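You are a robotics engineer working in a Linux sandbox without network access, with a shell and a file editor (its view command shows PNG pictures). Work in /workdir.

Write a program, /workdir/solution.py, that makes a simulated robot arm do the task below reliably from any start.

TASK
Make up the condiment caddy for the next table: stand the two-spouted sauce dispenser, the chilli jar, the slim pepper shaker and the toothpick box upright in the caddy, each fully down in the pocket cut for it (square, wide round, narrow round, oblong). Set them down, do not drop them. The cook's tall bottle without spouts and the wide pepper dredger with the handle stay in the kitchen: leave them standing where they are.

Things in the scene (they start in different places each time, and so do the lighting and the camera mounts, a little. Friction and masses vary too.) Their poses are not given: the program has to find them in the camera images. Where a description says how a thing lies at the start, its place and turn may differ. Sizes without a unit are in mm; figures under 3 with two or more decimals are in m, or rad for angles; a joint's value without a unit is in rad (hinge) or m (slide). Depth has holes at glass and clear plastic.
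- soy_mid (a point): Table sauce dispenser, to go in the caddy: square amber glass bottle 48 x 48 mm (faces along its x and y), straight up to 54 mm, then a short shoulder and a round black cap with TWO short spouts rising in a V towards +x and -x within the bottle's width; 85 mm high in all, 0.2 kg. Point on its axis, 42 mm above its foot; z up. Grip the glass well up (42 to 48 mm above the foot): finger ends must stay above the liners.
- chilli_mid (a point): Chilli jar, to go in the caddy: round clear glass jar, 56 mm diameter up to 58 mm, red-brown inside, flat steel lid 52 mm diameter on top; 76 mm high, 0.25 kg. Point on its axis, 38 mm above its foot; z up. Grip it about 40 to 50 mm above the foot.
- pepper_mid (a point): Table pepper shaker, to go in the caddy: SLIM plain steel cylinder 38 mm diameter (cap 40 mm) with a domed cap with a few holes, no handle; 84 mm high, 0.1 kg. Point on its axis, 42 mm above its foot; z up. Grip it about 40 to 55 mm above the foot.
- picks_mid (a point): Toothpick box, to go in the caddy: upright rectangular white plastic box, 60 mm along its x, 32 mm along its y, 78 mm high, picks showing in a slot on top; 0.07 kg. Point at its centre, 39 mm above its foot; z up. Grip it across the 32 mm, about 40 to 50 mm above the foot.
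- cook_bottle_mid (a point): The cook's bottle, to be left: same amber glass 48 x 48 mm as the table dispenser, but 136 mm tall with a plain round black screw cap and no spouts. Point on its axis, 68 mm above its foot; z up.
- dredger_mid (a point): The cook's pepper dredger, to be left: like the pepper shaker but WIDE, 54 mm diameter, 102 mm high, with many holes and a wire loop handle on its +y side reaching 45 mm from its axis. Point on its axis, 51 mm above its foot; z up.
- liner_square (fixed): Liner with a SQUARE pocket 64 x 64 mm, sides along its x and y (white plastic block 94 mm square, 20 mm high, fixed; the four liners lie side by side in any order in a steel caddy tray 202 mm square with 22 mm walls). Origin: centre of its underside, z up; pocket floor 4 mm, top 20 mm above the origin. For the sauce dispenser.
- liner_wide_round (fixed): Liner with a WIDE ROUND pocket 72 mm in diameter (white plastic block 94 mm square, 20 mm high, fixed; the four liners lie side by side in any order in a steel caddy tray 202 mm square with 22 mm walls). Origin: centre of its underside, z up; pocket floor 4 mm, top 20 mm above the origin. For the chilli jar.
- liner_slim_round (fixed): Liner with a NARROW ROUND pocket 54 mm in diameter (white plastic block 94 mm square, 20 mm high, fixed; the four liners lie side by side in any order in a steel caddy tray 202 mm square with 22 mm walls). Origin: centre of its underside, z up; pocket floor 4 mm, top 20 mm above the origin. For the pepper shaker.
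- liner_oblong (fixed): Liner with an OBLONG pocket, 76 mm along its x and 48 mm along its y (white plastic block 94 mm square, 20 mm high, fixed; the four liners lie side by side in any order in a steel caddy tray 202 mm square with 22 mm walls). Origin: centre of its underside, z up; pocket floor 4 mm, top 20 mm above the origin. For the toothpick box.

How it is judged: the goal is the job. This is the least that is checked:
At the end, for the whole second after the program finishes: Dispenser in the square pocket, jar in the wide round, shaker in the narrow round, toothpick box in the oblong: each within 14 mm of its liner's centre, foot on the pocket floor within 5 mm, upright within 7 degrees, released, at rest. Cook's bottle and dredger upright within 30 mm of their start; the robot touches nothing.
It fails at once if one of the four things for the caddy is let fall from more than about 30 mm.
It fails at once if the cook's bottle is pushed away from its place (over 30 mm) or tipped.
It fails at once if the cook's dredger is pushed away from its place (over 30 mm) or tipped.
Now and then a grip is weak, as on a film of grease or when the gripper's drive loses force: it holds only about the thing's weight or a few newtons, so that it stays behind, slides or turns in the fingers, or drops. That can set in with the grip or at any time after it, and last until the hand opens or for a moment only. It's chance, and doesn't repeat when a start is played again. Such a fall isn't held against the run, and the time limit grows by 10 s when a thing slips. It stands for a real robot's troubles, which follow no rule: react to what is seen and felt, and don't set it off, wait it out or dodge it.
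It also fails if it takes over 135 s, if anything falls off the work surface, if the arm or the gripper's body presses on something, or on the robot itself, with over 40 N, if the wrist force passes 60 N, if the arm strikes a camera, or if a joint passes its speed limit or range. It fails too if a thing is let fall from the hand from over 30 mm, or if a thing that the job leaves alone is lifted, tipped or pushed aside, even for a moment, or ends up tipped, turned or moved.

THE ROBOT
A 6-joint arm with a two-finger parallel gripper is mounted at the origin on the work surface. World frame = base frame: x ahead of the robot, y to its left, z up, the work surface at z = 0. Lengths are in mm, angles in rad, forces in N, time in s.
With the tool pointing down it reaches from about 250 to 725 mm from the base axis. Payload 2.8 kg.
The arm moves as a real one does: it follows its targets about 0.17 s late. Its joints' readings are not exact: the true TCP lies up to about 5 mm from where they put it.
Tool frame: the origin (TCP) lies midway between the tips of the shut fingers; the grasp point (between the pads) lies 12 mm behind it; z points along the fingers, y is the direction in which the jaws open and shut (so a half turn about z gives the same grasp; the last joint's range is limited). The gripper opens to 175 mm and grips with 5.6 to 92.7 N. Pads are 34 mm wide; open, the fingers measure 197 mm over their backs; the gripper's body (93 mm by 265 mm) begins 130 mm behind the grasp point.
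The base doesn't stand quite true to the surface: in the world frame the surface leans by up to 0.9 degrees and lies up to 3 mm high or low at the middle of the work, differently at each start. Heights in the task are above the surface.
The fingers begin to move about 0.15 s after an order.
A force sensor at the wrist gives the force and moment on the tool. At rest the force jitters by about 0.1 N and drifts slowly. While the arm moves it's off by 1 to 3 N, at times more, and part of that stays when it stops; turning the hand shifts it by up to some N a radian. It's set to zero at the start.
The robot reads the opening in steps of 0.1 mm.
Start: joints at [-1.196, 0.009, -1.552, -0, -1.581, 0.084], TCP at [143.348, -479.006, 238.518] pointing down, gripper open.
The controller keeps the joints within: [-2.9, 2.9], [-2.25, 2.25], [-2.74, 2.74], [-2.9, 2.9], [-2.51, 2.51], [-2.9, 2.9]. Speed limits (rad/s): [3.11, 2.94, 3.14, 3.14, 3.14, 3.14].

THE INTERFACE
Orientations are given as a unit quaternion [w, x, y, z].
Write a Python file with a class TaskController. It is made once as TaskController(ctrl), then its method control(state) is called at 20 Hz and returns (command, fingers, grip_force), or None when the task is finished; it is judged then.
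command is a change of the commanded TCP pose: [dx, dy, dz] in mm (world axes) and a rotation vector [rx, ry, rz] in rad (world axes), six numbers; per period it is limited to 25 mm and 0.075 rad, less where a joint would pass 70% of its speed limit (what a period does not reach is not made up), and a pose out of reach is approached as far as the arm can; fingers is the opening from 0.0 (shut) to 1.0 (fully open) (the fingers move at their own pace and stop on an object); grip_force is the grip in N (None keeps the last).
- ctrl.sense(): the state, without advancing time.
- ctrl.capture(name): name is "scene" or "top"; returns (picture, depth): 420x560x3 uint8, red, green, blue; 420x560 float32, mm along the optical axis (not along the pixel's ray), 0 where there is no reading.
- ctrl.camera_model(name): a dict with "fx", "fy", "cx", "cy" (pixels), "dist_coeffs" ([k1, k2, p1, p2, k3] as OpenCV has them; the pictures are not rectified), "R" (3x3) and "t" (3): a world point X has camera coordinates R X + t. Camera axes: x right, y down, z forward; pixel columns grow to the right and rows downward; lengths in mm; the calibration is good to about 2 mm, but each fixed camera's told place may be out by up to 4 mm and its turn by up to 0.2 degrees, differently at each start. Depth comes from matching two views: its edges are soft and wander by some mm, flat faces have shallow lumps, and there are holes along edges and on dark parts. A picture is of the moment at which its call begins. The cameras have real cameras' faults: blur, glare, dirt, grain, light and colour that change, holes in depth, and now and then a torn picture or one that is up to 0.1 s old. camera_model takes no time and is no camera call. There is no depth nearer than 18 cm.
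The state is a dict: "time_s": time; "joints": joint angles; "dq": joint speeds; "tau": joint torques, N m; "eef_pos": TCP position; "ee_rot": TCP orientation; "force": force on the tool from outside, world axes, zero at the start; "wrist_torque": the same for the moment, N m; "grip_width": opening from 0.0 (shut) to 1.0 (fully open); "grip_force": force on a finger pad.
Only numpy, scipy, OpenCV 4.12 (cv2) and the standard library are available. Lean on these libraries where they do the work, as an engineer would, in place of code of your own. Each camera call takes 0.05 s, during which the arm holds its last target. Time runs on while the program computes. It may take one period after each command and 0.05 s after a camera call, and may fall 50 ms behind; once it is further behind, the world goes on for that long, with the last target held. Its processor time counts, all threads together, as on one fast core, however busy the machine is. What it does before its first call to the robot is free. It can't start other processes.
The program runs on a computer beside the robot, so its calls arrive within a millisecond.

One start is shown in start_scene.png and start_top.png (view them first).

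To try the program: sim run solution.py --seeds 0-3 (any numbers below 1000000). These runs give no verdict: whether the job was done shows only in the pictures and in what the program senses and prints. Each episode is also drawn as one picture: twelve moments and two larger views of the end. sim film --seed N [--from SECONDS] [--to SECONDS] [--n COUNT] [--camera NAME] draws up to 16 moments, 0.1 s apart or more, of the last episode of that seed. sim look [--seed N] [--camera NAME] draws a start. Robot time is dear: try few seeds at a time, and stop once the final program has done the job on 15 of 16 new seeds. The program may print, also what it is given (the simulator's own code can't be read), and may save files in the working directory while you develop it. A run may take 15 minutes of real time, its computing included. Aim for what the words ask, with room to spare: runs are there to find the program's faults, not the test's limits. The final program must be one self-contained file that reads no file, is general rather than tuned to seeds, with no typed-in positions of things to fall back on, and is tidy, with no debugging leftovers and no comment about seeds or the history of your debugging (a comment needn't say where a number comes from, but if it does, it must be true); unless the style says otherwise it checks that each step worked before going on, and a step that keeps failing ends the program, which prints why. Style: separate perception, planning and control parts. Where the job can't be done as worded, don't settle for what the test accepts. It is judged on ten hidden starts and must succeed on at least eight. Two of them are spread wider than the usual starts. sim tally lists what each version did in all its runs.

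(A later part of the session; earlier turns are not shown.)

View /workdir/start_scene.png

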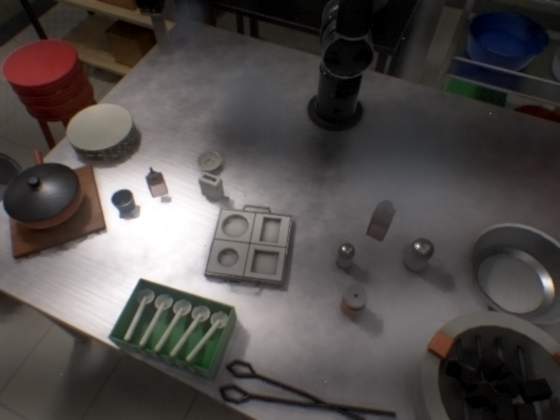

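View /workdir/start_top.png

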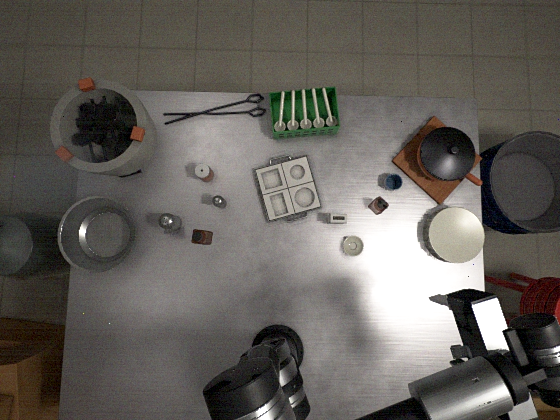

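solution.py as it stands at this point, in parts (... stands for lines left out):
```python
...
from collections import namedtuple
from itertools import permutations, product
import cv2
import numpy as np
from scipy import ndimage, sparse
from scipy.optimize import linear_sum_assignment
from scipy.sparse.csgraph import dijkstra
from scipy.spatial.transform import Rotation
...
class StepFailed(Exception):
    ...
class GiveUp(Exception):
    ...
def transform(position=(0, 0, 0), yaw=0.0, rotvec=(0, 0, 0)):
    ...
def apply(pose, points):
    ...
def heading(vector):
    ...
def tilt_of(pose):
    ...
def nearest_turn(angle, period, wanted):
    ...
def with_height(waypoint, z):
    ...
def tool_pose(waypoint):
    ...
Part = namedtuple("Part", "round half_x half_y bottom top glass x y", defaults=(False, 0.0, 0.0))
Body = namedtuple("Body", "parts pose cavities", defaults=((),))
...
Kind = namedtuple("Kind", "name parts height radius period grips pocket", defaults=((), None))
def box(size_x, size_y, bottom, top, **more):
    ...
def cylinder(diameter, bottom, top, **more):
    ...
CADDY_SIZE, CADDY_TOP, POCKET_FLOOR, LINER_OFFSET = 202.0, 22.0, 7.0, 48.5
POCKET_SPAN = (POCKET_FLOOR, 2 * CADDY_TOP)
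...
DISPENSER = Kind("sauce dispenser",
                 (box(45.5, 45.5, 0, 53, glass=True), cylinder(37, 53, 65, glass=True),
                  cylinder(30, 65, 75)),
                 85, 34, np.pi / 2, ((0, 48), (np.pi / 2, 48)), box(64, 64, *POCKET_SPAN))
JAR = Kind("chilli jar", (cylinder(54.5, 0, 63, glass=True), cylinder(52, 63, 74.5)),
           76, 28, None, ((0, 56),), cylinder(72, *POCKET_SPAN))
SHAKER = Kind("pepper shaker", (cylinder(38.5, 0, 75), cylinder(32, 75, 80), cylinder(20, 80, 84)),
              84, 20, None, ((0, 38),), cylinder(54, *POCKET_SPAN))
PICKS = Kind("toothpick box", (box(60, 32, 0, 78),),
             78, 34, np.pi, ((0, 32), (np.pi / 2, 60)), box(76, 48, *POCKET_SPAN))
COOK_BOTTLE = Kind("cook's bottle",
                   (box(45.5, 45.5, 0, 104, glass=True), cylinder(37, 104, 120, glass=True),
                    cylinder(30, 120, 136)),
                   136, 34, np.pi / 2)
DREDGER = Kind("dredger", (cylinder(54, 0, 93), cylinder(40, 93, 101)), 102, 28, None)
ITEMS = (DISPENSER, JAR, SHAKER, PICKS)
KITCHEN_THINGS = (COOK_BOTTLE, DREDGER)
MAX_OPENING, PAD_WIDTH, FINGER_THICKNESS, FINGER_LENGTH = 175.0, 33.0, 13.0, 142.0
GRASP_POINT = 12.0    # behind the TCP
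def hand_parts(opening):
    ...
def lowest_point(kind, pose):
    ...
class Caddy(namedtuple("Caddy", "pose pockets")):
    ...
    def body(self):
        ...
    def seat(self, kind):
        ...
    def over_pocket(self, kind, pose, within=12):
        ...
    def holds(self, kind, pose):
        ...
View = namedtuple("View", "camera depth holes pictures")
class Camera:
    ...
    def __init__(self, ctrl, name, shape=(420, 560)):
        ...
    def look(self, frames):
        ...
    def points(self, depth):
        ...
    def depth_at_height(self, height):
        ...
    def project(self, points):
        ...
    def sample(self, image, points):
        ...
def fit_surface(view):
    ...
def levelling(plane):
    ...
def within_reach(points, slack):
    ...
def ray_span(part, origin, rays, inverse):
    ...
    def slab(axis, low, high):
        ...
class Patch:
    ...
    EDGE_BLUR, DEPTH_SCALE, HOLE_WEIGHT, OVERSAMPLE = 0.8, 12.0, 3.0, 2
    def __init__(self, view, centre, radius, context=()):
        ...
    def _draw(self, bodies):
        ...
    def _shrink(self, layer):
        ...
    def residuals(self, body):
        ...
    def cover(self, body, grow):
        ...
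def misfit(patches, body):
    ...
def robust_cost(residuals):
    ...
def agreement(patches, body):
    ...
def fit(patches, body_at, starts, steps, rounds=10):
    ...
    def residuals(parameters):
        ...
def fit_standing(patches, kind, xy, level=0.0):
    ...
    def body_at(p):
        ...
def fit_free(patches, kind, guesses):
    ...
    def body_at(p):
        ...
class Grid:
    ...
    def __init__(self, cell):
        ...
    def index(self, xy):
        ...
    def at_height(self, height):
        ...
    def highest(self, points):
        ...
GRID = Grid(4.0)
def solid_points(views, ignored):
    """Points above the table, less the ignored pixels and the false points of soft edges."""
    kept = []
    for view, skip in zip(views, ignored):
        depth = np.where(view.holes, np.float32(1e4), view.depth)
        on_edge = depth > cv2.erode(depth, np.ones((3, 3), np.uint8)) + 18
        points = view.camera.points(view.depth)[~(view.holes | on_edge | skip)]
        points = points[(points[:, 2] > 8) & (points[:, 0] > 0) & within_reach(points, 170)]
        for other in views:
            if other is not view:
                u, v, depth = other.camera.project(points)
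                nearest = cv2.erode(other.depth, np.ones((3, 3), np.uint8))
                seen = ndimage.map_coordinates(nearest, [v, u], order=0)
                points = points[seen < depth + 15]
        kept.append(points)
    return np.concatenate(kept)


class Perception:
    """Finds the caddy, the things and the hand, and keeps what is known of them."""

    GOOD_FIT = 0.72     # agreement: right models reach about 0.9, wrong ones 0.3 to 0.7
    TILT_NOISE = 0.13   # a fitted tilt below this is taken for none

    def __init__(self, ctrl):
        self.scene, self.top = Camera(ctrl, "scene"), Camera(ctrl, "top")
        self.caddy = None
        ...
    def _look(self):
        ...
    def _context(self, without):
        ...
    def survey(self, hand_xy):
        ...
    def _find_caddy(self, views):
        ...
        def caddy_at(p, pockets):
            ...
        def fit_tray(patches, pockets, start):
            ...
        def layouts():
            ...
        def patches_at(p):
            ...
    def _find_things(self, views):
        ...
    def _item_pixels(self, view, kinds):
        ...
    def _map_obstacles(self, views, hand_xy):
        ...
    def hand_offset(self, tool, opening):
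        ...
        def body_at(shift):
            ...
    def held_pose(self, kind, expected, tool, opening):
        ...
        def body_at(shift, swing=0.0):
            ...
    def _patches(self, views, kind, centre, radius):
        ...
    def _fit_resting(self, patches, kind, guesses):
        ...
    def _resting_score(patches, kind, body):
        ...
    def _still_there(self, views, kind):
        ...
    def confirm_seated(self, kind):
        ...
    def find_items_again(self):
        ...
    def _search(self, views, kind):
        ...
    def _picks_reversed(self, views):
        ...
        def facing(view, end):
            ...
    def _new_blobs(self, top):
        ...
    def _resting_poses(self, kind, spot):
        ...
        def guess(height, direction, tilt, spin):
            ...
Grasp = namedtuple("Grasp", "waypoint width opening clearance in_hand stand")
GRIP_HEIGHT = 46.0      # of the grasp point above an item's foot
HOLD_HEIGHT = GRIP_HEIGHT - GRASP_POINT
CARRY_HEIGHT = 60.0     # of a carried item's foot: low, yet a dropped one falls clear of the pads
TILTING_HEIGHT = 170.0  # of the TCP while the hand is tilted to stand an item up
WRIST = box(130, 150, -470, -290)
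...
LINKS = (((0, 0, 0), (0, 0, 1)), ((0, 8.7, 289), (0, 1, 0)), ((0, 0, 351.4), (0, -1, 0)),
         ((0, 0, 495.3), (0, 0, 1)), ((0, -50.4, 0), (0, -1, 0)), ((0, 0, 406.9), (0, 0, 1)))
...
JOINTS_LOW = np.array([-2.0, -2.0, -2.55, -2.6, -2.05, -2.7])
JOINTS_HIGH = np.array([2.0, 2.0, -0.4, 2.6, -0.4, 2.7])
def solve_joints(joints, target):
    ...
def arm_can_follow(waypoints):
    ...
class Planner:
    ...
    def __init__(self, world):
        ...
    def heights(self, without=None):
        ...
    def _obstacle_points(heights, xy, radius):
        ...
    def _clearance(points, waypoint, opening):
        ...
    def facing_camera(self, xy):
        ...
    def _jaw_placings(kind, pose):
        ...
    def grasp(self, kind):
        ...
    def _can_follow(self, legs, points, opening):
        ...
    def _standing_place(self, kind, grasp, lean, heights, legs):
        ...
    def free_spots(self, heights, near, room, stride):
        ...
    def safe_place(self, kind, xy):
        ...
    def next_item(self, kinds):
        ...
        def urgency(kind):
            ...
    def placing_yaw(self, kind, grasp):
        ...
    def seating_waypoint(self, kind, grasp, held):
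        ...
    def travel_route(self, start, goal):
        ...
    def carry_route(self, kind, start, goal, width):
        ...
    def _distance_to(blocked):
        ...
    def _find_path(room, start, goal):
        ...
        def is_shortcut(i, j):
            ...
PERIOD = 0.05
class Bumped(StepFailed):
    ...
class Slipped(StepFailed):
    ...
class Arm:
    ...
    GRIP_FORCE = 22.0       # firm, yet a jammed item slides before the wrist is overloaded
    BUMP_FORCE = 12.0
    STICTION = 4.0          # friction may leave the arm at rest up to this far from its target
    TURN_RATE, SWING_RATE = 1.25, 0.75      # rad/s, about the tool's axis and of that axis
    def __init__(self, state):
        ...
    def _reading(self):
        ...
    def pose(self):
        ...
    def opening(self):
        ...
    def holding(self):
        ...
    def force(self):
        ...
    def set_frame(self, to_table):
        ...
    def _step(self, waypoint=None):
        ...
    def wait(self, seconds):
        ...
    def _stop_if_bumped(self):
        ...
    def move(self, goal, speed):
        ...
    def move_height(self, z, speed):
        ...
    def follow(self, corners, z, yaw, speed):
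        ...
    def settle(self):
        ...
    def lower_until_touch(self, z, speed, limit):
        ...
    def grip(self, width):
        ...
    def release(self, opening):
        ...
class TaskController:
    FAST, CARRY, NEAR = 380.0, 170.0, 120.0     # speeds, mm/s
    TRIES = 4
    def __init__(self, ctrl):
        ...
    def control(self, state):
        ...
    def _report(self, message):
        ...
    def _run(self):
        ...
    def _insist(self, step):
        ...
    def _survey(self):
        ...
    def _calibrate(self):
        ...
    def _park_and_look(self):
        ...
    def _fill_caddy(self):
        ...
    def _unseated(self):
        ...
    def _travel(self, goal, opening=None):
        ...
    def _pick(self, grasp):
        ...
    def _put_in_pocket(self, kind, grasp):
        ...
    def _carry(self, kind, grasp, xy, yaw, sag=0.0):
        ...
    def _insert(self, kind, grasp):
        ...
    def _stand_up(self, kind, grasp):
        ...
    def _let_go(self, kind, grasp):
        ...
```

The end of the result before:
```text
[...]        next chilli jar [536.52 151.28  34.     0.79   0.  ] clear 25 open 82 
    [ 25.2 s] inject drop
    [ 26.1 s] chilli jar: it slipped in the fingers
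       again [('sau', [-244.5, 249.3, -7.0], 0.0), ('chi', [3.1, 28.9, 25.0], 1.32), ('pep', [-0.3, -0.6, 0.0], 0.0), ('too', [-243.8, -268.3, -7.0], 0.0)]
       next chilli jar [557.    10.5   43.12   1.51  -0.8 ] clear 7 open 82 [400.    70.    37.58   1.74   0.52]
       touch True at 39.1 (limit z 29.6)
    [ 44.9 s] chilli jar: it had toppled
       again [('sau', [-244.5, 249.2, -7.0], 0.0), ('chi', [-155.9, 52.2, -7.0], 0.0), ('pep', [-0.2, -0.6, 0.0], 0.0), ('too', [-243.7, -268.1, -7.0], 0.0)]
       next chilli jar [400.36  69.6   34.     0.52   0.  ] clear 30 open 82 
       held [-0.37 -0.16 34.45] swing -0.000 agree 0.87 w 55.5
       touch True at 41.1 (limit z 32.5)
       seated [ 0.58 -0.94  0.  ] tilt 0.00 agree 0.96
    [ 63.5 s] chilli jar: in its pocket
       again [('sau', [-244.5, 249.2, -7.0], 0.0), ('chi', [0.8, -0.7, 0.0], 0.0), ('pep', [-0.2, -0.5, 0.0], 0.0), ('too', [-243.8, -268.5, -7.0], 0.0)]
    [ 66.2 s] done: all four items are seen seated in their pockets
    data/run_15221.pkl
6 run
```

```bash
cd /workdir; sed -i 's/# agreement: right models reach about 0.9, wrong ones 0.3 to 0.7/# agreement: right models reach about 0.9, wrong ones seldom pass 0.7/' solution.py; sed -n 345,700p solution.py; awk 'length>112' solution.py; python3 -m pyflakes solution.py 2>/dev/null
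```

```bash
cd /workdir; sed -n 700,1030p solution.py
```

```text
            break
    return best


def fit_standing(patches, kind, xy, level=0.0):
    """Pose of a thing that stands near xy with its foot at the given level."""
    def body_at(p):
        return Body(kind.parts, transform((p[0], p[1], level), p[2] if kind.period else 0.0))

    if kind.period:
        starts = [(*xy, yaw) for yaw in np.arange(0, kind.period, np.pi / 12)]
        return body_at(fit(patches, body_at, starts, (1.2, 1.2, 0.05))).pose
    return body_at(fit(patches, body_at, [xy], (1.2, 1.2))).pose


def fit_free(patches, kind, guesses):
    """Pose, with any height and tilt, of an item near the best of the guessed poses."""
    guess = min(guesses, key=lambda pose: robust_cost(misfit(patches, Body(kind.parts, pose))))
    middle = transform((0, 0, kind.height / 2))

    def body_at(p):
        turn = (p[3], p[4], p[5] if kind.period else 0.0)
        return Body(kind.parts, guess @ middle @ transform(p[:3], rotvec=turn) @ np.linalg.inv(middle))

    steps = (1.2, 1.2, 1.2, 0.04, 0.04, 0.05)[:6 if kind.period else 5]
    return body_at(fit(patches, body_at, [np.zeros(len(steps))], steps)).pose


class Grid:
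    """Square cells over the table in front of the robot; the first index runs along x."""

    def __init__(self, cell):
        self.cell = cell
        self.corner = np.array([0.0, -850.0])
        self.shape = (int(900 / cell), int(1700 / cell))
        self.xy = self.corner + cell * np.moveaxis(np.indices(self.shape), 0, -1)

    def index(self, xy):
        index = np.round((np.asarray(xy)[..., :2] - self.corner) / self.cell).astype(int)
        return tuple(np.moveaxis(np.clip(index, 0, np.subtract(self.shape, 1)), -1, 0))

    def at_height(self, height):
        return np.dstack([self.xy, np.full(self.shape, height)])

    def highest(self, points):
        heights = np.zeros(self.shape, np.float32)
        np.maximum.at(heights, self.index(points), points[:, 2])
        return heights


GRID = Grid(4.0)


def solid_points(views, ignored):
    """Points above the table, less the ignored pixels and the false points of soft edges."""
    kept = []
    for view, skip in zip(views, ignored):
        depth = np.where(view.holes, np.float32(1e4), view.depth)
        on_edge = depth > cv2.erode(depth, np.ones((3, 3), np.uint8)) + 18
        points = view.camera.points(view.depth)[~(view.holes | on_edge | skip)]
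        points = points[(points[:, 2] > 8) & (points[:, 0] > 0) & within_reach(points, 170)]
        for other in views:
            if other is not view:
                u, v, depth = other.camera.project(points)
                nearest = cv2.erode(other.depth, np.ones((3, 3), np.uint8))
                seen = ndimage.map_coordinates(nearest, [v, u], order=0)
                points = points[seen < depth + 15]
        kept.append(points)
    return np.concatenate(kept)


class Perception:
    """Finds the caddy, the things and the hand, and keeps what is known of them."""

    GOOD_FIT = 0.72     # agreement: right models reach about 0.9, wrong ones seldom pass 0.7
    TILT_NOISE = 0.13   # a fitted tilt below this is taken for none

    def __init__(self, ctrl):
        self.scene, self.top = Camera(ctrl, "scene"), Camera(ctrl, "top")
        self.caddy = None
        self.poses = {}             # Kind -> pose of its foot
        self.fixed_heights = None   # height map of all but the four items
        self.empty_depth = None     # the top view's depth without the four items
        self.picks_toppled = False  # if so, its shape does not tell which end is up

    def _look(self):
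        return [self.scene.look(8), self.top.look(8)]

    def _context(self, without):
        return [self.caddy.body()] + [Body(kind.parts, pose) for kind, pose in self.poses.items()
                                      if kind is not without]

    # ---- the first look ----

    def survey(self, hand_xy):
        """Find everything; returns a first estimate of the robot-to-table transform."""
        views = self._look()
        told = [view.camera.pose for view in views]
        planes = [fit_surface(view) for view in views]
        for view, pose, plane in zip(views, told, planes):
            view.camera.pose = levelling(plane) @ pose
        try:
            self._find_caddy(views)
            self._find_things(views)
        except StepFailed:
            self.scene.pose, self.top.pose = told
            raise
        self._map_obstacles(views, hand_xy)
        return levelling(np.mean(planes, axis=0))

    def _find_caddy(self, views):
        """Also shifts the top camera so that both cameras put the caddy in one place."""
        top = views[1]
        height = self.top.sample(self.top.points(top.depth)[..., 2], GRID.at_height(CADDY_TOP))
        rim = np.exp(-((height - CADDY_TOP) / 7) ** 2).astype(np.float32)
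        corners = LINER_OFFSET * np.array([(1, 1), (1, -1), (-1, 1), (-1, -1)])
        cells = np.moveaxis(np.mgrid[-37:38, -37:38], 0, -1) * GRID.cell
        matches = []
        for yaw in np.arange(-np.pi / 4, np.pi / 4, np.pi / 36):
            local = cells @ transform(yaw=yaw)[:2, :2]
            template = ((abs(local).max(axis=-1) < CADDY_SIZE / 2)
                        & (np.linalg.norm(abs(local) - LINER_OFFSET, axis=-1) > 33))
            score = cv2.matchTemplate(rim, np.float32(template), cv2.TM_CCOEFF_NORMED)
            _, peak, _, (column, row) = cv2.minMaxLoc(score)
            matches.append((peak, *GRID.xy[row + 37, column + 37], yaw))
        place = max(matches)[1:]

        def caddy_at(p, pockets):
            return Caddy(transform((p[0], p[1], 0), p[2]), pockets)

        def fit_tray(patches, pockets, start):
            return fit(patches, lambda p: caddy_at(p, pockets).body(), [start], (1.2, 1.2, 0.012))

        def layouts():
            for order, turned in product(permutations(ITEMS), (False, True)):
                pockets = {kind: kind.pocket._replace(x=x, y=y) for kind, (x, y) in zip(order, corners)}
                if turned:
                    oblong = pockets[PICKS]
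                    pockets[PICKS] = oblong._replace(half_x=oblong.half_y, half_y=oblong.half_x)
                yield pockets

        def patches_at(p):
            return [Patch(view, (p[0], p[1], CADDY_TOP), 150) for view in views]

        plain = {i: cylinder(66, *POCKET_SPAN, x=x, y=y) for i, (x, y) in enumerate(corners)}
        in_scene, in_top = (fit_tray([patch], plain, place) for patch in patches_at(place))
        patch = patches_at(in_top)[1]
        pockets = min(layouts(), key=lambda p: robust_cost(patch.residuals(caddy_at(in_top, p).body())))
        in_scene, in_top = (fit_tray([patch], pockets, start)
                            for patch, start in zip(patches_at(in_top), (in_scene, in_top)))
        self.top.pose = transform((*(in_scene - in_top)[:2], 0)) @ self.top.pose
        self.caddy = caddy_at((*in_scene[:2], (in_scene[2] + in_top[2]) / 2), pockets)
        if max(matches)[0] < 0.55 or agreement(patches_at(in_scene), self.caddy.body()) < 0.75:
            raise StepFailed("the caddy was not found")

    def _find_things(self, views):
        """Try every model on every small, tall blob and take the best assignment.

        The second pass draws the things found by the first, as they may hide each other.
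        """
        heights = GRID.highest(solid_points(views, [view.holes for view in views]))
        tall = ndimage.binary_opening(ndimage.binary_closing(heights > 60))
        labels, count = ndimage.label(tall)
        spots = []
        for label in range(1, count + 1):
            xy, z = GRID.xy[labels == label], heights[labels == label]
            top = np.percentile(z, 85)
            if (len(z) >= 10 and np.ptp(xy, axis=0).max() < 110 and top < 160
                    and within_reach(xy.mean(axis=0), 60)):
                spots.append((xy[z > top - 12].mean(axis=0), top))
        kinds = ITEMS + KITCHEN_THINGS
        found = {}
        for _ in range(2):
            poses, scores = {}, np.zeros((len(kinds), len(spots)))
            for j, (xy, top) in enumerate(spots):
                others = [Body(kind.parts, pose) for kind, pose in found.items()
                          if 30 < np.linalg.norm(pose[:2, 3] - xy) < 200]
                patches = [Patch(view, (*xy, 55), 75, [self.caddy.body()] + others) for view in views]
                for i, kind in enumerate(kinds):
                    if abs(top - kind.height) < 18:
                        poses[i, j] = fit_standing(patches, kind, xy)
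                        scores[i, j] = agreement(patches, Body(kind.parts, poses[i, j]))
            found = {kinds[i]: poses[i, j] for i, j in zip(*linear_sum_assignment(-scores))
                     if scores[i, j] > self.GOOD_FIT}
        missing = [kind.name for kind in ITEMS if kind not in found]
        if missing:
            raise StepFailed("not found: " + ", ".join(missing))
        self.poses = found

    def _item_pixels(self, view, kinds):
        mask = np.zeros_like(view.holes)
        for kind in kinds:
            patch = Patch(view, apply(self.poses[kind], (0, 0, kind.height / 2)), 80)
            mask[patch.window] |= patch.cover(Body(kind.parts, self.poses[kind]), 3)
        return mask

    def _map_obstacles(self, views, hand_xy):
        masks = [self._item_pixels(view, ITEMS) for view in views]
        points = solid_points(views, masks)
        along = np.clip(points[:, :2] @ hand_xy / (hand_xy @ hand_xy), 0, 1)
        from_arm = np.linalg.norm(points[:, :2] - along[:, None] * hand_xy, axis=1)
        self.fixed_heights = GRID.highest(points[(from_arm > 200) | (points[:, 2] < 150)])
        self.empty_depth = np.where(masks[1], self.top.depth_at_height(0), views[1].depth)

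    # ---- later looks ----

    def hand_offset(self, tool, opening):
        """How far the fingers are seen from where they are thought to be."""
        patches = [Patch(self.scene.look(8), apply(tool, (0, 0, -55)), 85, self._context(None))]

        def body_at(shift):
            return Body(hand_parts(opening), transform(shift) @ tool)

        shift = fit(patches, body_at, list(product((-7, 0, 7), repeat=3)), (1.2, 1.2, 1.2), 15)
        if np.linalg.norm(shift) > 20 or agreement(patches, body_at(shift)) < 0.6:
            raise StepFailed("the fingers were not seen")
        return shift

    def held_pose(self, kind, expected, tool, opening):
        """Pose of the item in the hand, where it may have slid, and swung on the pads."""
        context = self._context(kind) + [Body(hand_parts(opening), tool)]
        patches = [Patch(self.scene.look(6), apply(expected, (0, 0, 25)), 80, context)]
        pads = tool @ transform((0, 0, -GRASP_POINT))
        in_pads = np.linalg.inv(pads) @ expected

        def body_at(shift, swing=0.0):
            return Body(kind.parts, pads @ transform(shift, rotvec=(0, swing, 0)) @ in_pads)

        starts = [(0, 0, slide, swing) for slide in range(0, 41, 8)
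                  for swing in (0, -0.25, 0.25, -0.5, 0.5)]
        *shift, swing = fit(patches, lambda p: body_at(p[:3], p[3]), starts, (1.2, 1.2, 1.2, 0.04))
        if abs(swing) < self.TILT_NOISE:
            shift, swing = fit(patches, body_at, [shift], (1.2, 1.2, 1.2)), 0.0
        body = body_at(shift, swing)
        between_pads = abs(shift[0]) < 25 and abs(shift[1]) < 10 and -15 < shift[2] < 55
        return body.pose if between_pads and agreement(patches, body) > 0.6 else None

    def _patches(self, views, kind, centre, radius):
        return [Patch(view, centre, radius, self._context(kind)) for view in views]

    def _fit_resting(self, patches, kind, guesses):
        """Fit freely; an item that comes out about upright is then stood on its support."""
        pose = fit_free(patches, kind, guesses)
        level = min((0, POCKET_FLOOR, CADDY_TOP), key=lambda z: abs(z - pose[2, 3]))
        if self.caddy.over_pocket(kind, pose):
            level = max(level, POCKET_FLOOR)
        if tilt_of(pose) < self.TILT_NOISE and abs(level - pose[2, 3]) < 8:
            pose = fit_standing(patches, kind, pose[:2, 3], level)
        return Body(kind.parts, pose)

    @staticmethod
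    def _resting_score(patches, kind, body):
        """The agreement, or 0 for a fit that has sunk into the table or floats."""
        return agreement(patches, body) if -8 < lowest_point(kind, body.pose) < CADDY_TOP + 8 else 0.0

    def _still_there(self, views, kind):
        """Look for an item where it was last known to be, and update its pose if found."""
        patches = self._patches(views, kind, apply(self.poses[kind], (0, 0, kind.height / 2)), 75)
        body = self._fit_resting(patches, kind, [self.poses[kind]])
        if self._resting_score(patches, kind, body) < 0.8:
            return False
        self.poses[kind] = body.pose
        return True

    def confirm_seated(self, kind):
        """Check with the scene camera that an item just set down is in its pocket."""
        if not (self._still_there([self.scene.look(5)], kind) and self.caddy.holds(kind, self.poses[kind])):
            raise StepFailed("it was not seen seated in its pocket")

    def find_items_again(self):
        """With the arm parked, find the four items wherever and however they now lie."""
        views = self._look()
        for kind in ITEMS:
            if kind in self.poses and not self._still_there(views, kind):
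                del self.poses[kind]
        for kind in ITEMS:
            if kind not in self.poses:
                self.poses[kind] = self._search(views, kind)
        self.picks_toppled |= bool(tilt_of(self.poses[PICKS]) > 0.9)
        if self.picks_toppled and self._picks_reversed(views):
            self.poses[PICKS] = self.poses[PICKS] @ transform((0, 0, PICKS.height), 0, (np.pi, 0, 0))

    def _search(self, views, kind):
        best_score, best = self.GOOD_FIT, None
        for spot in self._new_blobs(views[1]):
            patches = self._patches(views, kind, spot, 85)
            fits = [self._fit_resting(patches, kind, guesses) for guesses in self._resting_poses(kind, spot)]
            # Of fits that are about as good, the more upright is the likelier.
            body = min(fits, key=lambda f: robust_cost(misfit(patches, f)) * (1 + 0.05 * tilt_of(f.pose)))
            if (score := self._resting_score(patches, kind, body)) > best_score:
                best_score, best = score, body.pose
        if best is None:
            raise StepFailed(f"the {kind.name} was not found again")
        return best

    def _picks_reversed(self, views):
        """Whether the dark slot, or its absence, shows the box's ends to be the other way round."""
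        pose = self.poses[PICKS]

        def facing(view, end):
            sight = view.camera.pose[:3, 3] - pose[:3, 3]
            return (1 if end else -1) * pose[:3, 2] @ sight / np.linalg.norm(sight)

        view, end = max(product(views, (0, PICKS.height)), key=lambda pair: facing(*pair))
        if facing(view, end) < 0.2:
            return False
        across, along = np.mgrid[-12:12:13j, -12:12:7j]
        face = apply(pose, np.dstack([along, across, np.full_like(along, end)]))
        profile = np.median([view.camera.sample(picture, face).mean(axis=(1, 2))
                             for picture in view.pictures], axis=0)
        has_slot = profile[3:10].min() < 0.8 * min(profile[:6].max(), profile[7:].max())
        return has_slot != (end > 0)

    def _new_blobs(self, top):
        """Middles of what the top view shows that is neither fixed nor a known item."""
        new = np.where(top.holes, self.empty_depth > 0, top.depth < self.empty_depth - 14)
        new &= ~self._item_pixels(top, [kind for kind in ITEMS if kind in self.poses])
        labels, count = ndimage.label(ndimage.binary_opening(new, iterations=2))
        points = self.top.points(np.where(top.holes, self.top.depth_at_height(35), top.depth))
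        blobs = [points[labels == label] for label in range(1, count + 1)]
        spots = [blob.mean(axis=0) for blob in blobs if len(blob) > 50]
        return [spot for spot in spots if spot[2] < 130 and within_reach(spot, 100)]

    def _resting_poses(self, kind, spot):
        """Groups of guesses at how an item may rest at a spot: standing, leaning, lying."""
        ground = self.fixed_heights[np.linalg.norm(GRID.xy - spot[:2], axis=-1) < 30].max(initial=0)
        ground = min(ground, CADDY_TOP)
        spins = np.arange(0, kind.period, np.pi / 8) if kind.period else [0.0]
        faces = np.arange(0, kind.period, np.pi / 2) if kind.period else [0.0]

        def guess(height, direction, tilt, spin):
            return (transform((*spot[:2], height), direction) @ transform(yaw=spin, rotvec=(0, tilt, 0))
                    @ transform((0, 0, -kind.height / 2)))

        directions = np.arange(0, np.pi, np.pi / 8)
        yield [guess(base + kind.height / 2, 0, 0, spin) for base in (0, ground) for spin in spins]
        for side in (0, np.pi):
            yield [guess(ground / 2 + kind.height / 2, side + direction, tilt, face)
                   for direction in directions for tilt in (0.35, 0.8) for face in faces]
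            yield [guess(base + kind.grips[0][1] / 2, side + direction, np.pi / 2, face)
                   for direction in directions for base in (0, ground) for face in faces]


# ======================================================================================
# Planning
# ======================================================================================

# in_hand: the item's pose in the tool frame once gripped; stand: for a toppled item, the
# waypoint at which it is set down again, else None.
Grasp = namedtuple("Grasp", "waypoint width opening clearance in_hand stand")

GRIP_HEIGHT = 46.0      # of the grasp point above an item's foot
HOLD_HEIGHT = GRIP_HEIGHT - GRASP_POINT
CARRY_HEIGHT = 60.0     # of a carried item's foot: low, yet a dropped one falls clear of the pads
TILTING_HEIGHT = 170.0  # of the TCP while the hand is tilted to stand an item up
WRIST = box(130, 150, -470, -290)
```

```text
WRIST = box(130, 150, -470, -290)

# Each joint's offset from the one before and its axis, fitted to the arm's own readings.
LINKS = (((0, 0, 0), (0, 0, 1)), ((0, 8.7, 289), (0, 1, 0)), ((0, 0, 351.4), (0, -1, 0)),
         ((0, 0, 495.3), (0, 0, 1)), ((0, -50.4, 0), (0, -1, 0)), ((0, 0, 406.9), (0, 0, 1)))
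# Inside the joints' ranges, and away from singular and self-touching postures.
JOINTS_LOW = np.array([-2.0, -2.0, -2.55, -2.6, -2.05, -2.7])
JOINTS_HIGH = np.array([2.0, 2.0, -0.4, 2.6, -0.4, 2.7])


def solve_joints(joints, target):
    """The joint angles near the given ones that put the tool at target, or None."""
    for _ in range(15):
        pose, axes, origins = np.eye(4), [], []
        for (offset, axis), angle in zip(LINKS, joints):
            pose = pose @ transform(offset, rotvec=np.multiply(axis, angle))
            axes.append(pose[:3, :3] @ axis)
            origins.append(pose[:3, 3])
        turn = target[:3, :3] @ (pose @ transform(yaw=np.pi))[:3, :3].T
        error = np.r_[target[:3, 3] - pose[:3, 3], cv2.Rodrigues(turn)[0].ravel()]
        jacobian = np.c_[np.cross(axes, pose[:3, 3] - origins), axes].T
        change = np.linalg.lstsq(jacobian, error, rcond=None)[0]
        joints = joints + change * min(1, 0.4 / (abs(change).max() + 1e-9))
        if abs(change).max() < 0.01:
            return joints
    return None


def arm_can_follow(waypoints):
    """Whether the arm can go through close-set waypoints, the first one pointing down."""
    base = heading(waypoints[0])
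    joints = np.array([base, 0, -np.pi / 2, 0, -np.pi / 2, base - waypoints[0][3]])
    for waypoint in waypoints:
        joints = solve_joints(joints, tool_pose(waypoint))
        if joints is None or (joints < JOINTS_LOW).any() or (joints > JOINTS_HIGH).any():
            return False
    return True


class Planner:
    """Chooses grasps, routes and the hand's turn from what perception knows."""

    def __init__(self, world):
        self.world = world

    def heights(self, without=None):
        """Height map of everything known, less one item."""
        heights = self.world.fixed_heights.copy()
        for kind, pose in self.world.poses.items():
            if kind is not without:
                for part in kind.parts:
                    size = np.array([part.half_x, part.half_y]) + 2
                    cells = np.mgrid[-size[0]:size[0]:21j, -size[1]:size[1]:21j,
                                     part.bottom:max(part.top, kind.height):30j].reshape(3, -1).T
                    if part.round:
                        cells = cells[np.hypot(cells[:, 0], cells[:, 1]) <= size[0]]
                    points = apply(pose, cells)
                    np.maximum.at(heights, GRID.index(points), points[:, 2])
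        return heights

    @staticmethod
    def _obstacle_points(heights, xy, radius):
        """Points on the tops and sides of what stands within a radius."""
        near = (heights > 8) & (np.linalg.norm(GRID.xy - xy[:2], axis=-1) < radius)
        edge = near & (heights > ndimage.minimum_filter(heights, 3) + 20)
        sides = [np.c_[GRID.xy[edge], heights[edge] - drop][heights[edge] > drop]
                 for drop in range(25, 200, 25)]
        return np.concatenate([np.c_[GRID.xy[near], heights[near]]] + sides)

    @staticmethod
    def _clearance(points, waypoint, opening):
        """Least distance, up to 30 mm, from the hand and wrist to the obstacles."""
        local = apply(np.linalg.inv(tool_pose(waypoint)), points)
        local = local[(abs(local[:, 0]) < 100) & (abs(local[:, 1]) < 165) & (local[:, 2] < 30)]
        least = 30.0
        for part in hand_parts(opening) + [WRIST]:
            gap = (abs(local - (part.x, part.y, (part.top + part.bottom) / 2))
                   - (part.half_x, part.half_y, (part.top - part.bottom) / 2))
            least = np.linalg.norm(np.maximum(gap, 0), axis=1).min(initial=least)
        return least

    def facing_camera(self, xy):
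        """The hand's yaw that shows the scene camera what is between the fingers."""
        return heading(self.world.scene.pose[:2, 3] - xy[:2])

    @staticmethod
    def _jaw_placings(kind, pose):
        """Yields the hand's yaw, the width gripped, and the item's turn about its own axis."""
        if not kind.period:
            for yaw in heading(pose[:, 2]) + np.arange(0, 2 * np.pi, np.pi / 12):
                yield yaw, kind.grips[0][1], 0.0
            return
        for (turn, width), half in product(kind.grips, (0, np.pi)):
            normal = (pose @ transform(yaw=turn + half))[:3, 1]
            if abs(normal[2]) < 0.5:
                yield heading(normal) - np.pi / 2, width, -(turn + half)

    def grasp(self, kind):
        """The roomiest grasp on an item, or None.

        The hand tilts with an item that leans a little.  A toppled one is taken with the
        hand tilted part of the way, so that tilting the other way stands it up.
        """
        pose, heights = self.world.poses[kind], self.heights(kind)
        points = self._obstacle_points(heights, pose[:2, 3], 200 if tilt_of(pose) < 0.01 else 480)
        centre = apply(pose, (0, 0, GRIP_HEIGHT))
        options = []
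        for yaw, width, spin in self._jaw_placings(kind, pose):
            yaw = nearest_turn(yaw, 2 * np.pi, heading(centre))
            forward, sideways, up = pose[:3, 2] @ transform(yaw=yaw)[:3, :3]
            lean = np.arctan2(forward, up)
            if abs(sideways) > (0.35 if up > 0.8 else 0.15) or abs(yaw - heading(centre)) > 2.6:
                continue
            gripped = (transform(centre, yaw) @ transform(yaw=spin, rotvec=(0, lean, 0))
                       @ transform((0, 0, -GRIP_HEIGHT)))
            toppled = abs(lean) > 0.6
            pitches = np.sign(lean) * np.array([0.8, 0.55, 0.3, 0]) if toppled else [lean]
            for pitch, gap, lift in product(pitches, (26, 16), (0, 8) if toppled else (0,)):
                waypoint = np.r_[apply(tool_pose((*centre, yaw, pitch)), (0, 0, GRASP_POINT)), yaw, pitch]
                waypoint[2] = max(waypoint[2] + lift, 5 + PAD_WIDTH / 2 * abs(np.sin(pitch)))
                clearance = self._clearance(points, waypoint, width + gap)
                score = (min(clearance, 22) + 0.6 * gap - 0.5 * lift - 40 * abs(sideways)
                         - 15 * (width > kind.grips[0][1]) + toppled * (10 * abs(pitch) - 25 * (pitch == 0))
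                         - 1.5 * abs(yaw - self.facing_camera(self.world.caddy.pose[:, 3])))
                in_hand = np.linalg.inv(tool_pose(waypoint)) @ gripped
                if clearance >= 3:
                    options.append((score, lean, Grasp(waypoint, width, width + gap, clearance, in_hand, None)))
        for _, lean, grasp in sorted(options, key=lambda option: -option[0]):
            if abs(lean) < 0.01:
                return grasp
            above = with_height(grasp.waypoint, TILTING_HEIGHT)
            legs = [np.r_[above[:4], 0], above, grasp.waypoint, above]
            if not self._can_follow(legs, points, grasp.opening):
                continue
            if abs(lean) <= 0.6:
                return grasp
            stand = self._standing_place(kind, grasp, lean, heights, legs)
            if stand is not None:
                return grasp._replace(stand=stand)
        return None

    def _can_follow(self, legs, points, opening):
        waypoints = np.concatenate([np.linspace(a, b, 5) for a, b in zip(legs, legs[1:])])
        return (arm_can_follow(waypoints)
                and all(self._clearance(points, waypoint, opening) >= 3 for waypoint in waypoints))

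    def _standing_place(self, kind, grasp, lean, heights, legs):
        """Where to set a toppled item down.

        One on its head is first laid on its side.  One that the hand can only take from
        straight above is first laid crosswise to the arm, with room around it.
        """
        if grasp.waypoint[4] == 0:
            turn, room, bearings = 0.0, 115, (0.5, -0.5)
        else:
            turn = lean if abs(lean) < 2.2 else lean - np.sign(lean) * np.pi / 2
            room, bearings = 90, (0.5, -0.5, 0.25, -0.25, 0.75, -0.75)
        pitch = grasp.waypoint[4] - turn
        height = -lowest_point(kind, tool_pose((0, 0, 0, 0, pitch)) @ grasp.in_hand)
        points = self._obstacle_points(heights, grasp.waypoint, 1000)
        for xy in self.free_spots(heights, grasp.waypoint, room, 10)[:12]:
            yaws = heading(xy) + np.pi * np.array(bearings)
            for yaw in sorted(yaws, key=lambda option: abs(option - grasp.waypoint[3]))[:3]:
                stand = np.r_[xy, height, yaw, pitch]
                above = with_height(stand, TILTING_HEIGHT)
                if (self._clearance(points, stand, grasp.opening) > 15
                        and self._can_follow(legs + [above, stand, above, np.r_[above[:4], 0]],
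                                             points, grasp.opening)):
                    return stand
        return None

    def free_spots(self, heights, near, room, stride):
        """Bare places in the arm's and the cameras' easy range, the nearest first."""
        cells = np.s_[::stride, ::stride]
        xy = GRID.xy[cells]
        spots = xy[(self._distance_to(heights > 8)[cells] > room) & within_reach(xy, -60)
                   & (xy[..., 0] > 0.8 * abs(xy[..., 1]))]
        return spots[np.argsort(np.linalg.norm(spots - near[:2], axis=1))]

    def safe_place(self, kind, xy):
        """The nearest place where an item that is badly held can be set down."""
        heights = self.heights(kind)
        if (self.world.caddy.over_pocket(kind, transform((*xy[:2], 0)), 6)
                or self._distance_to(heights > 8)[GRID.index(xy)] > kind.radius + 3):
            return xy[:2]
        return next(iter(self.free_spots(heights, xy, 65, 2)), xy[:2])

    def next_item(self, kinds):
        """Clear strays off the caddy, let crowded items wait, fill the far pockets first."""
        world = self.world
        grasps = {kind: grasp for kind in kinds if (grasp := self.grasp(kind))}
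        if not grasps:
            raise GiveUp("no room to grip the " + " or the ".join(kind.name for kind in kinds))

        def urgency(kind):
            on_caddy = abs(apply(np.linalg.inv(world.caddy.pose), grasps[kind].waypoint[:3])[:2]).max()
            distance = np.linalg.norm(world.caddy.seat(kind)[:3, 3] - world.scene.pose[:3, 3])
            return on_caddy < CADDY_SIZE / 2, min(grasps[kind].clearance, 12), distance

        kind = max(grasps, key=urgency)
        return kind, grasps[kind]

    def placing_yaw(self, kind, grasp):
        """The hand's yaw that squares a held item with its pocket and best faces the camera."""
        seat = self.world.caddy.seat(kind)
        wanted = self.facing_camera(seat[:, 3])
        if not kind.period:
            return wanted
        item_yaw = heading((tool_pose(np.zeros(5)) @ grasp.in_hand)[:, 0])
        return nearest_turn(heading(seat[:, 0]) - item_yaw, kind.period, wanted)

    def seating_waypoint(self, kind, grasp, held):
        """The waypoint at which an item, held at this pose in the tool frame, stands in its pocket."""
        waypoint = np.r_[0, 0, 0, self.placing_yaw(kind, grasp), -np.arctan2(held[0, 2], -held[2, 2])]
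        waypoint[:3] = self.world.caddy.seat(kind)[:3, 3] - (tool_pose(waypoint) @ held)[:3, 3]
        return waypoint

    def travel_route(self, start, goal):
        """TCP height and corners of a way for the empty hand, over everything and round the base."""
        line = np.linspace(start[:2], goal[:2], 300)
        radii = np.hypot(*line.T)
        corners = [goal[:2]]
        if radii.min() < min(300, radii[0] - 15, radii[-1] - 15):
            corners.insert(0, line[radii.argmin()] * 340 / radii.min())
            line = np.r_[np.linspace(start[:2], corners[0], 200), np.linspace(*corners, 200)]
        on_line = np.zeros(GRID.shape, bool)
        on_line[GRID.index(line)] = True
        distance, heights = self._distance_to(on_line), self.heights()
        return max(heights[distance < 85].max() + 25, heights[distance < 160].max() + 25 - FINGER_LENGTH,
                   120.0), corners

    def carry_route(self, kind, start, goal, width):
        """Foot height and corners of the lowest route that is not a long way round.

        The first choice passes over nothing but the caddy, so that a drop hits nothing loose.
        """
        heights = self.heights(kind)
        from_caddy = abs(apply(np.linalg.inv(self.world.caddy.pose), GRID.at_height(0))).max(axis=-1)
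        heights[(from_caddy < CADDY_SIZE / 2 + 32) & (heights < CADDY_TOP + 12)] = 0
        radius = max(kind.radius, np.hypot(width / 2 + FINGER_THICKNESS, PAD_WIDTH / 2))
        longest = np.linalg.norm(goal[:2] - start[:2]) + 300
        for foot, passable in ((CARRY_HEIGHT, 12), (CARRY_HEIGHT, 42), (105, 87), (125, 107), (160, 142)):
            body_height = foot + HOLD_HEIGHT + FINGER_LENGTH
            room = np.minimum(self._distance_to(heights > passable) - radius,
                              self._distance_to(heights > body_height - 10) - 140)
            corners = self._find_path(room, start[:2], goal[:2])
            if corners is not None and np.linalg.norm(np.diff(corners, axis=0), axis=1).sum() < longest:
                return foot, corners[1:]
        return self.travel_route(start, goal)

    @staticmethod
    def _distance_to(blocked):
        if not blocked.any():
            return np.full(GRID.shape, np.inf)
        return ndimage.distance_transform_edt(~blocked, GRID.cell)

    @staticmethod
    def _find_path(room, start, goal):
        """Corners of a roomy path, found on every other cell and then pulled straight."""
        coarse, xy = room[::2, ::2], GRID.xy[::2, ::2]
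        cost = 1 + (np.clip(35 - coarse, 0, None) / 12) ** 2
        free = (coarse > 6) & within_reach(xy, 0) & (np.linalg.norm(xy, axis=-1) > 275)
        ends = [np.linalg.norm(xy - end, axis=-1) for end in (start, goal)]
        free |= (np.minimum(*ends) < 25) & (coarse > 2)
        number = np.arange(coarse.size).reshape(coarse.shape)
        rows, columns, weights = [], [], []
        for step in ((0, 1), (1, 0), (1, 1), (1, -1)):
            other = np.roll(number, np.negative(step), (0, 1))
            linked = free & free.flat[other]
            linked[[0, -1]] = linked[:, [0, -1]] = False
            rows.append(number[linked])
            columns.append(other[linked])
            weights.append(np.hypot(*step) * (cost[linked] + cost.flat[other[linked]]))
        graph = sparse.csr_matrix((np.concatenate(weights),
                                   (np.concatenate(rows), np.concatenate(columns))), (coarse.size,) * 2)
        first, last = (end.argmin() for end in ends)
        distances, previous = dijkstra(graph, directed=False, indices=last, return_predecessors=True)
        if not np.isfinite(distances[first]):
            return None
        cells = [first]
        while cells[-1] != last:
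            cells.append(previous[cells[-1]])
        path = np.array([start, *xy.reshape(-1, 2)[cells[1:-1]], goal])

        def is_shortcut(i, j):
            line = np.linspace(path[i], path[j], 4 * (j - i) + 1)
            needed = np.minimum(room[GRID.index(path[i:j + 1])], 25).repeat(4)[:len(line)] - 5
            return (room[GRID.index(line)] >= needed).all() and (np.hypot(*line.T) > 250).all()

        corners = [0]
        while corners[-1] < len(path) - 1:
            here = corners[-1]
            corners.append(next(j for j in range(len(path) - 1, here, -1)
                                if j == here + 1 or is_shortcut(here, j)))
        return path[corners]


# ======================================================================================
# Control
# ======================================================================================

PERIOD = 0.05


class Bumped(StepFailed):
    """The wrist felt an unexpected force."""


class Slipped(StepFailed):
    """The jaws closed further on what they held."""


class Arm:
    """Motions as generators that yield one command per control period."""

    GRIP_FORCE = 22.0       # firm, yet a jammed item slides before the wrist is overloaded
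    BUMP_FORCE = 12.0
    STICTION = 4.0          # friction may leave the arm at rest up to this far from its target
    TURN_RATE, SWING_RATE = 1.25, 0.75      # rad/s, about the tool's axis and of that axis

    def __init__(self, state):
        self.state = state
        self.to_table = np.eye(4)       # from the robot's readings to the table frame
        self.commanded = self._reading()
        self.waypoint = np.r_[self.commanded[:3, 3], heading(self.commanded[:, 0]), 0]
        self.fingers = self.opening
        self.held_width = None          # while set, a narrower opening counts as a slip
        self.free_force = self.force    # as felt at the start of the last move

    def _reading(self):
        pose = np.eye(4)
```

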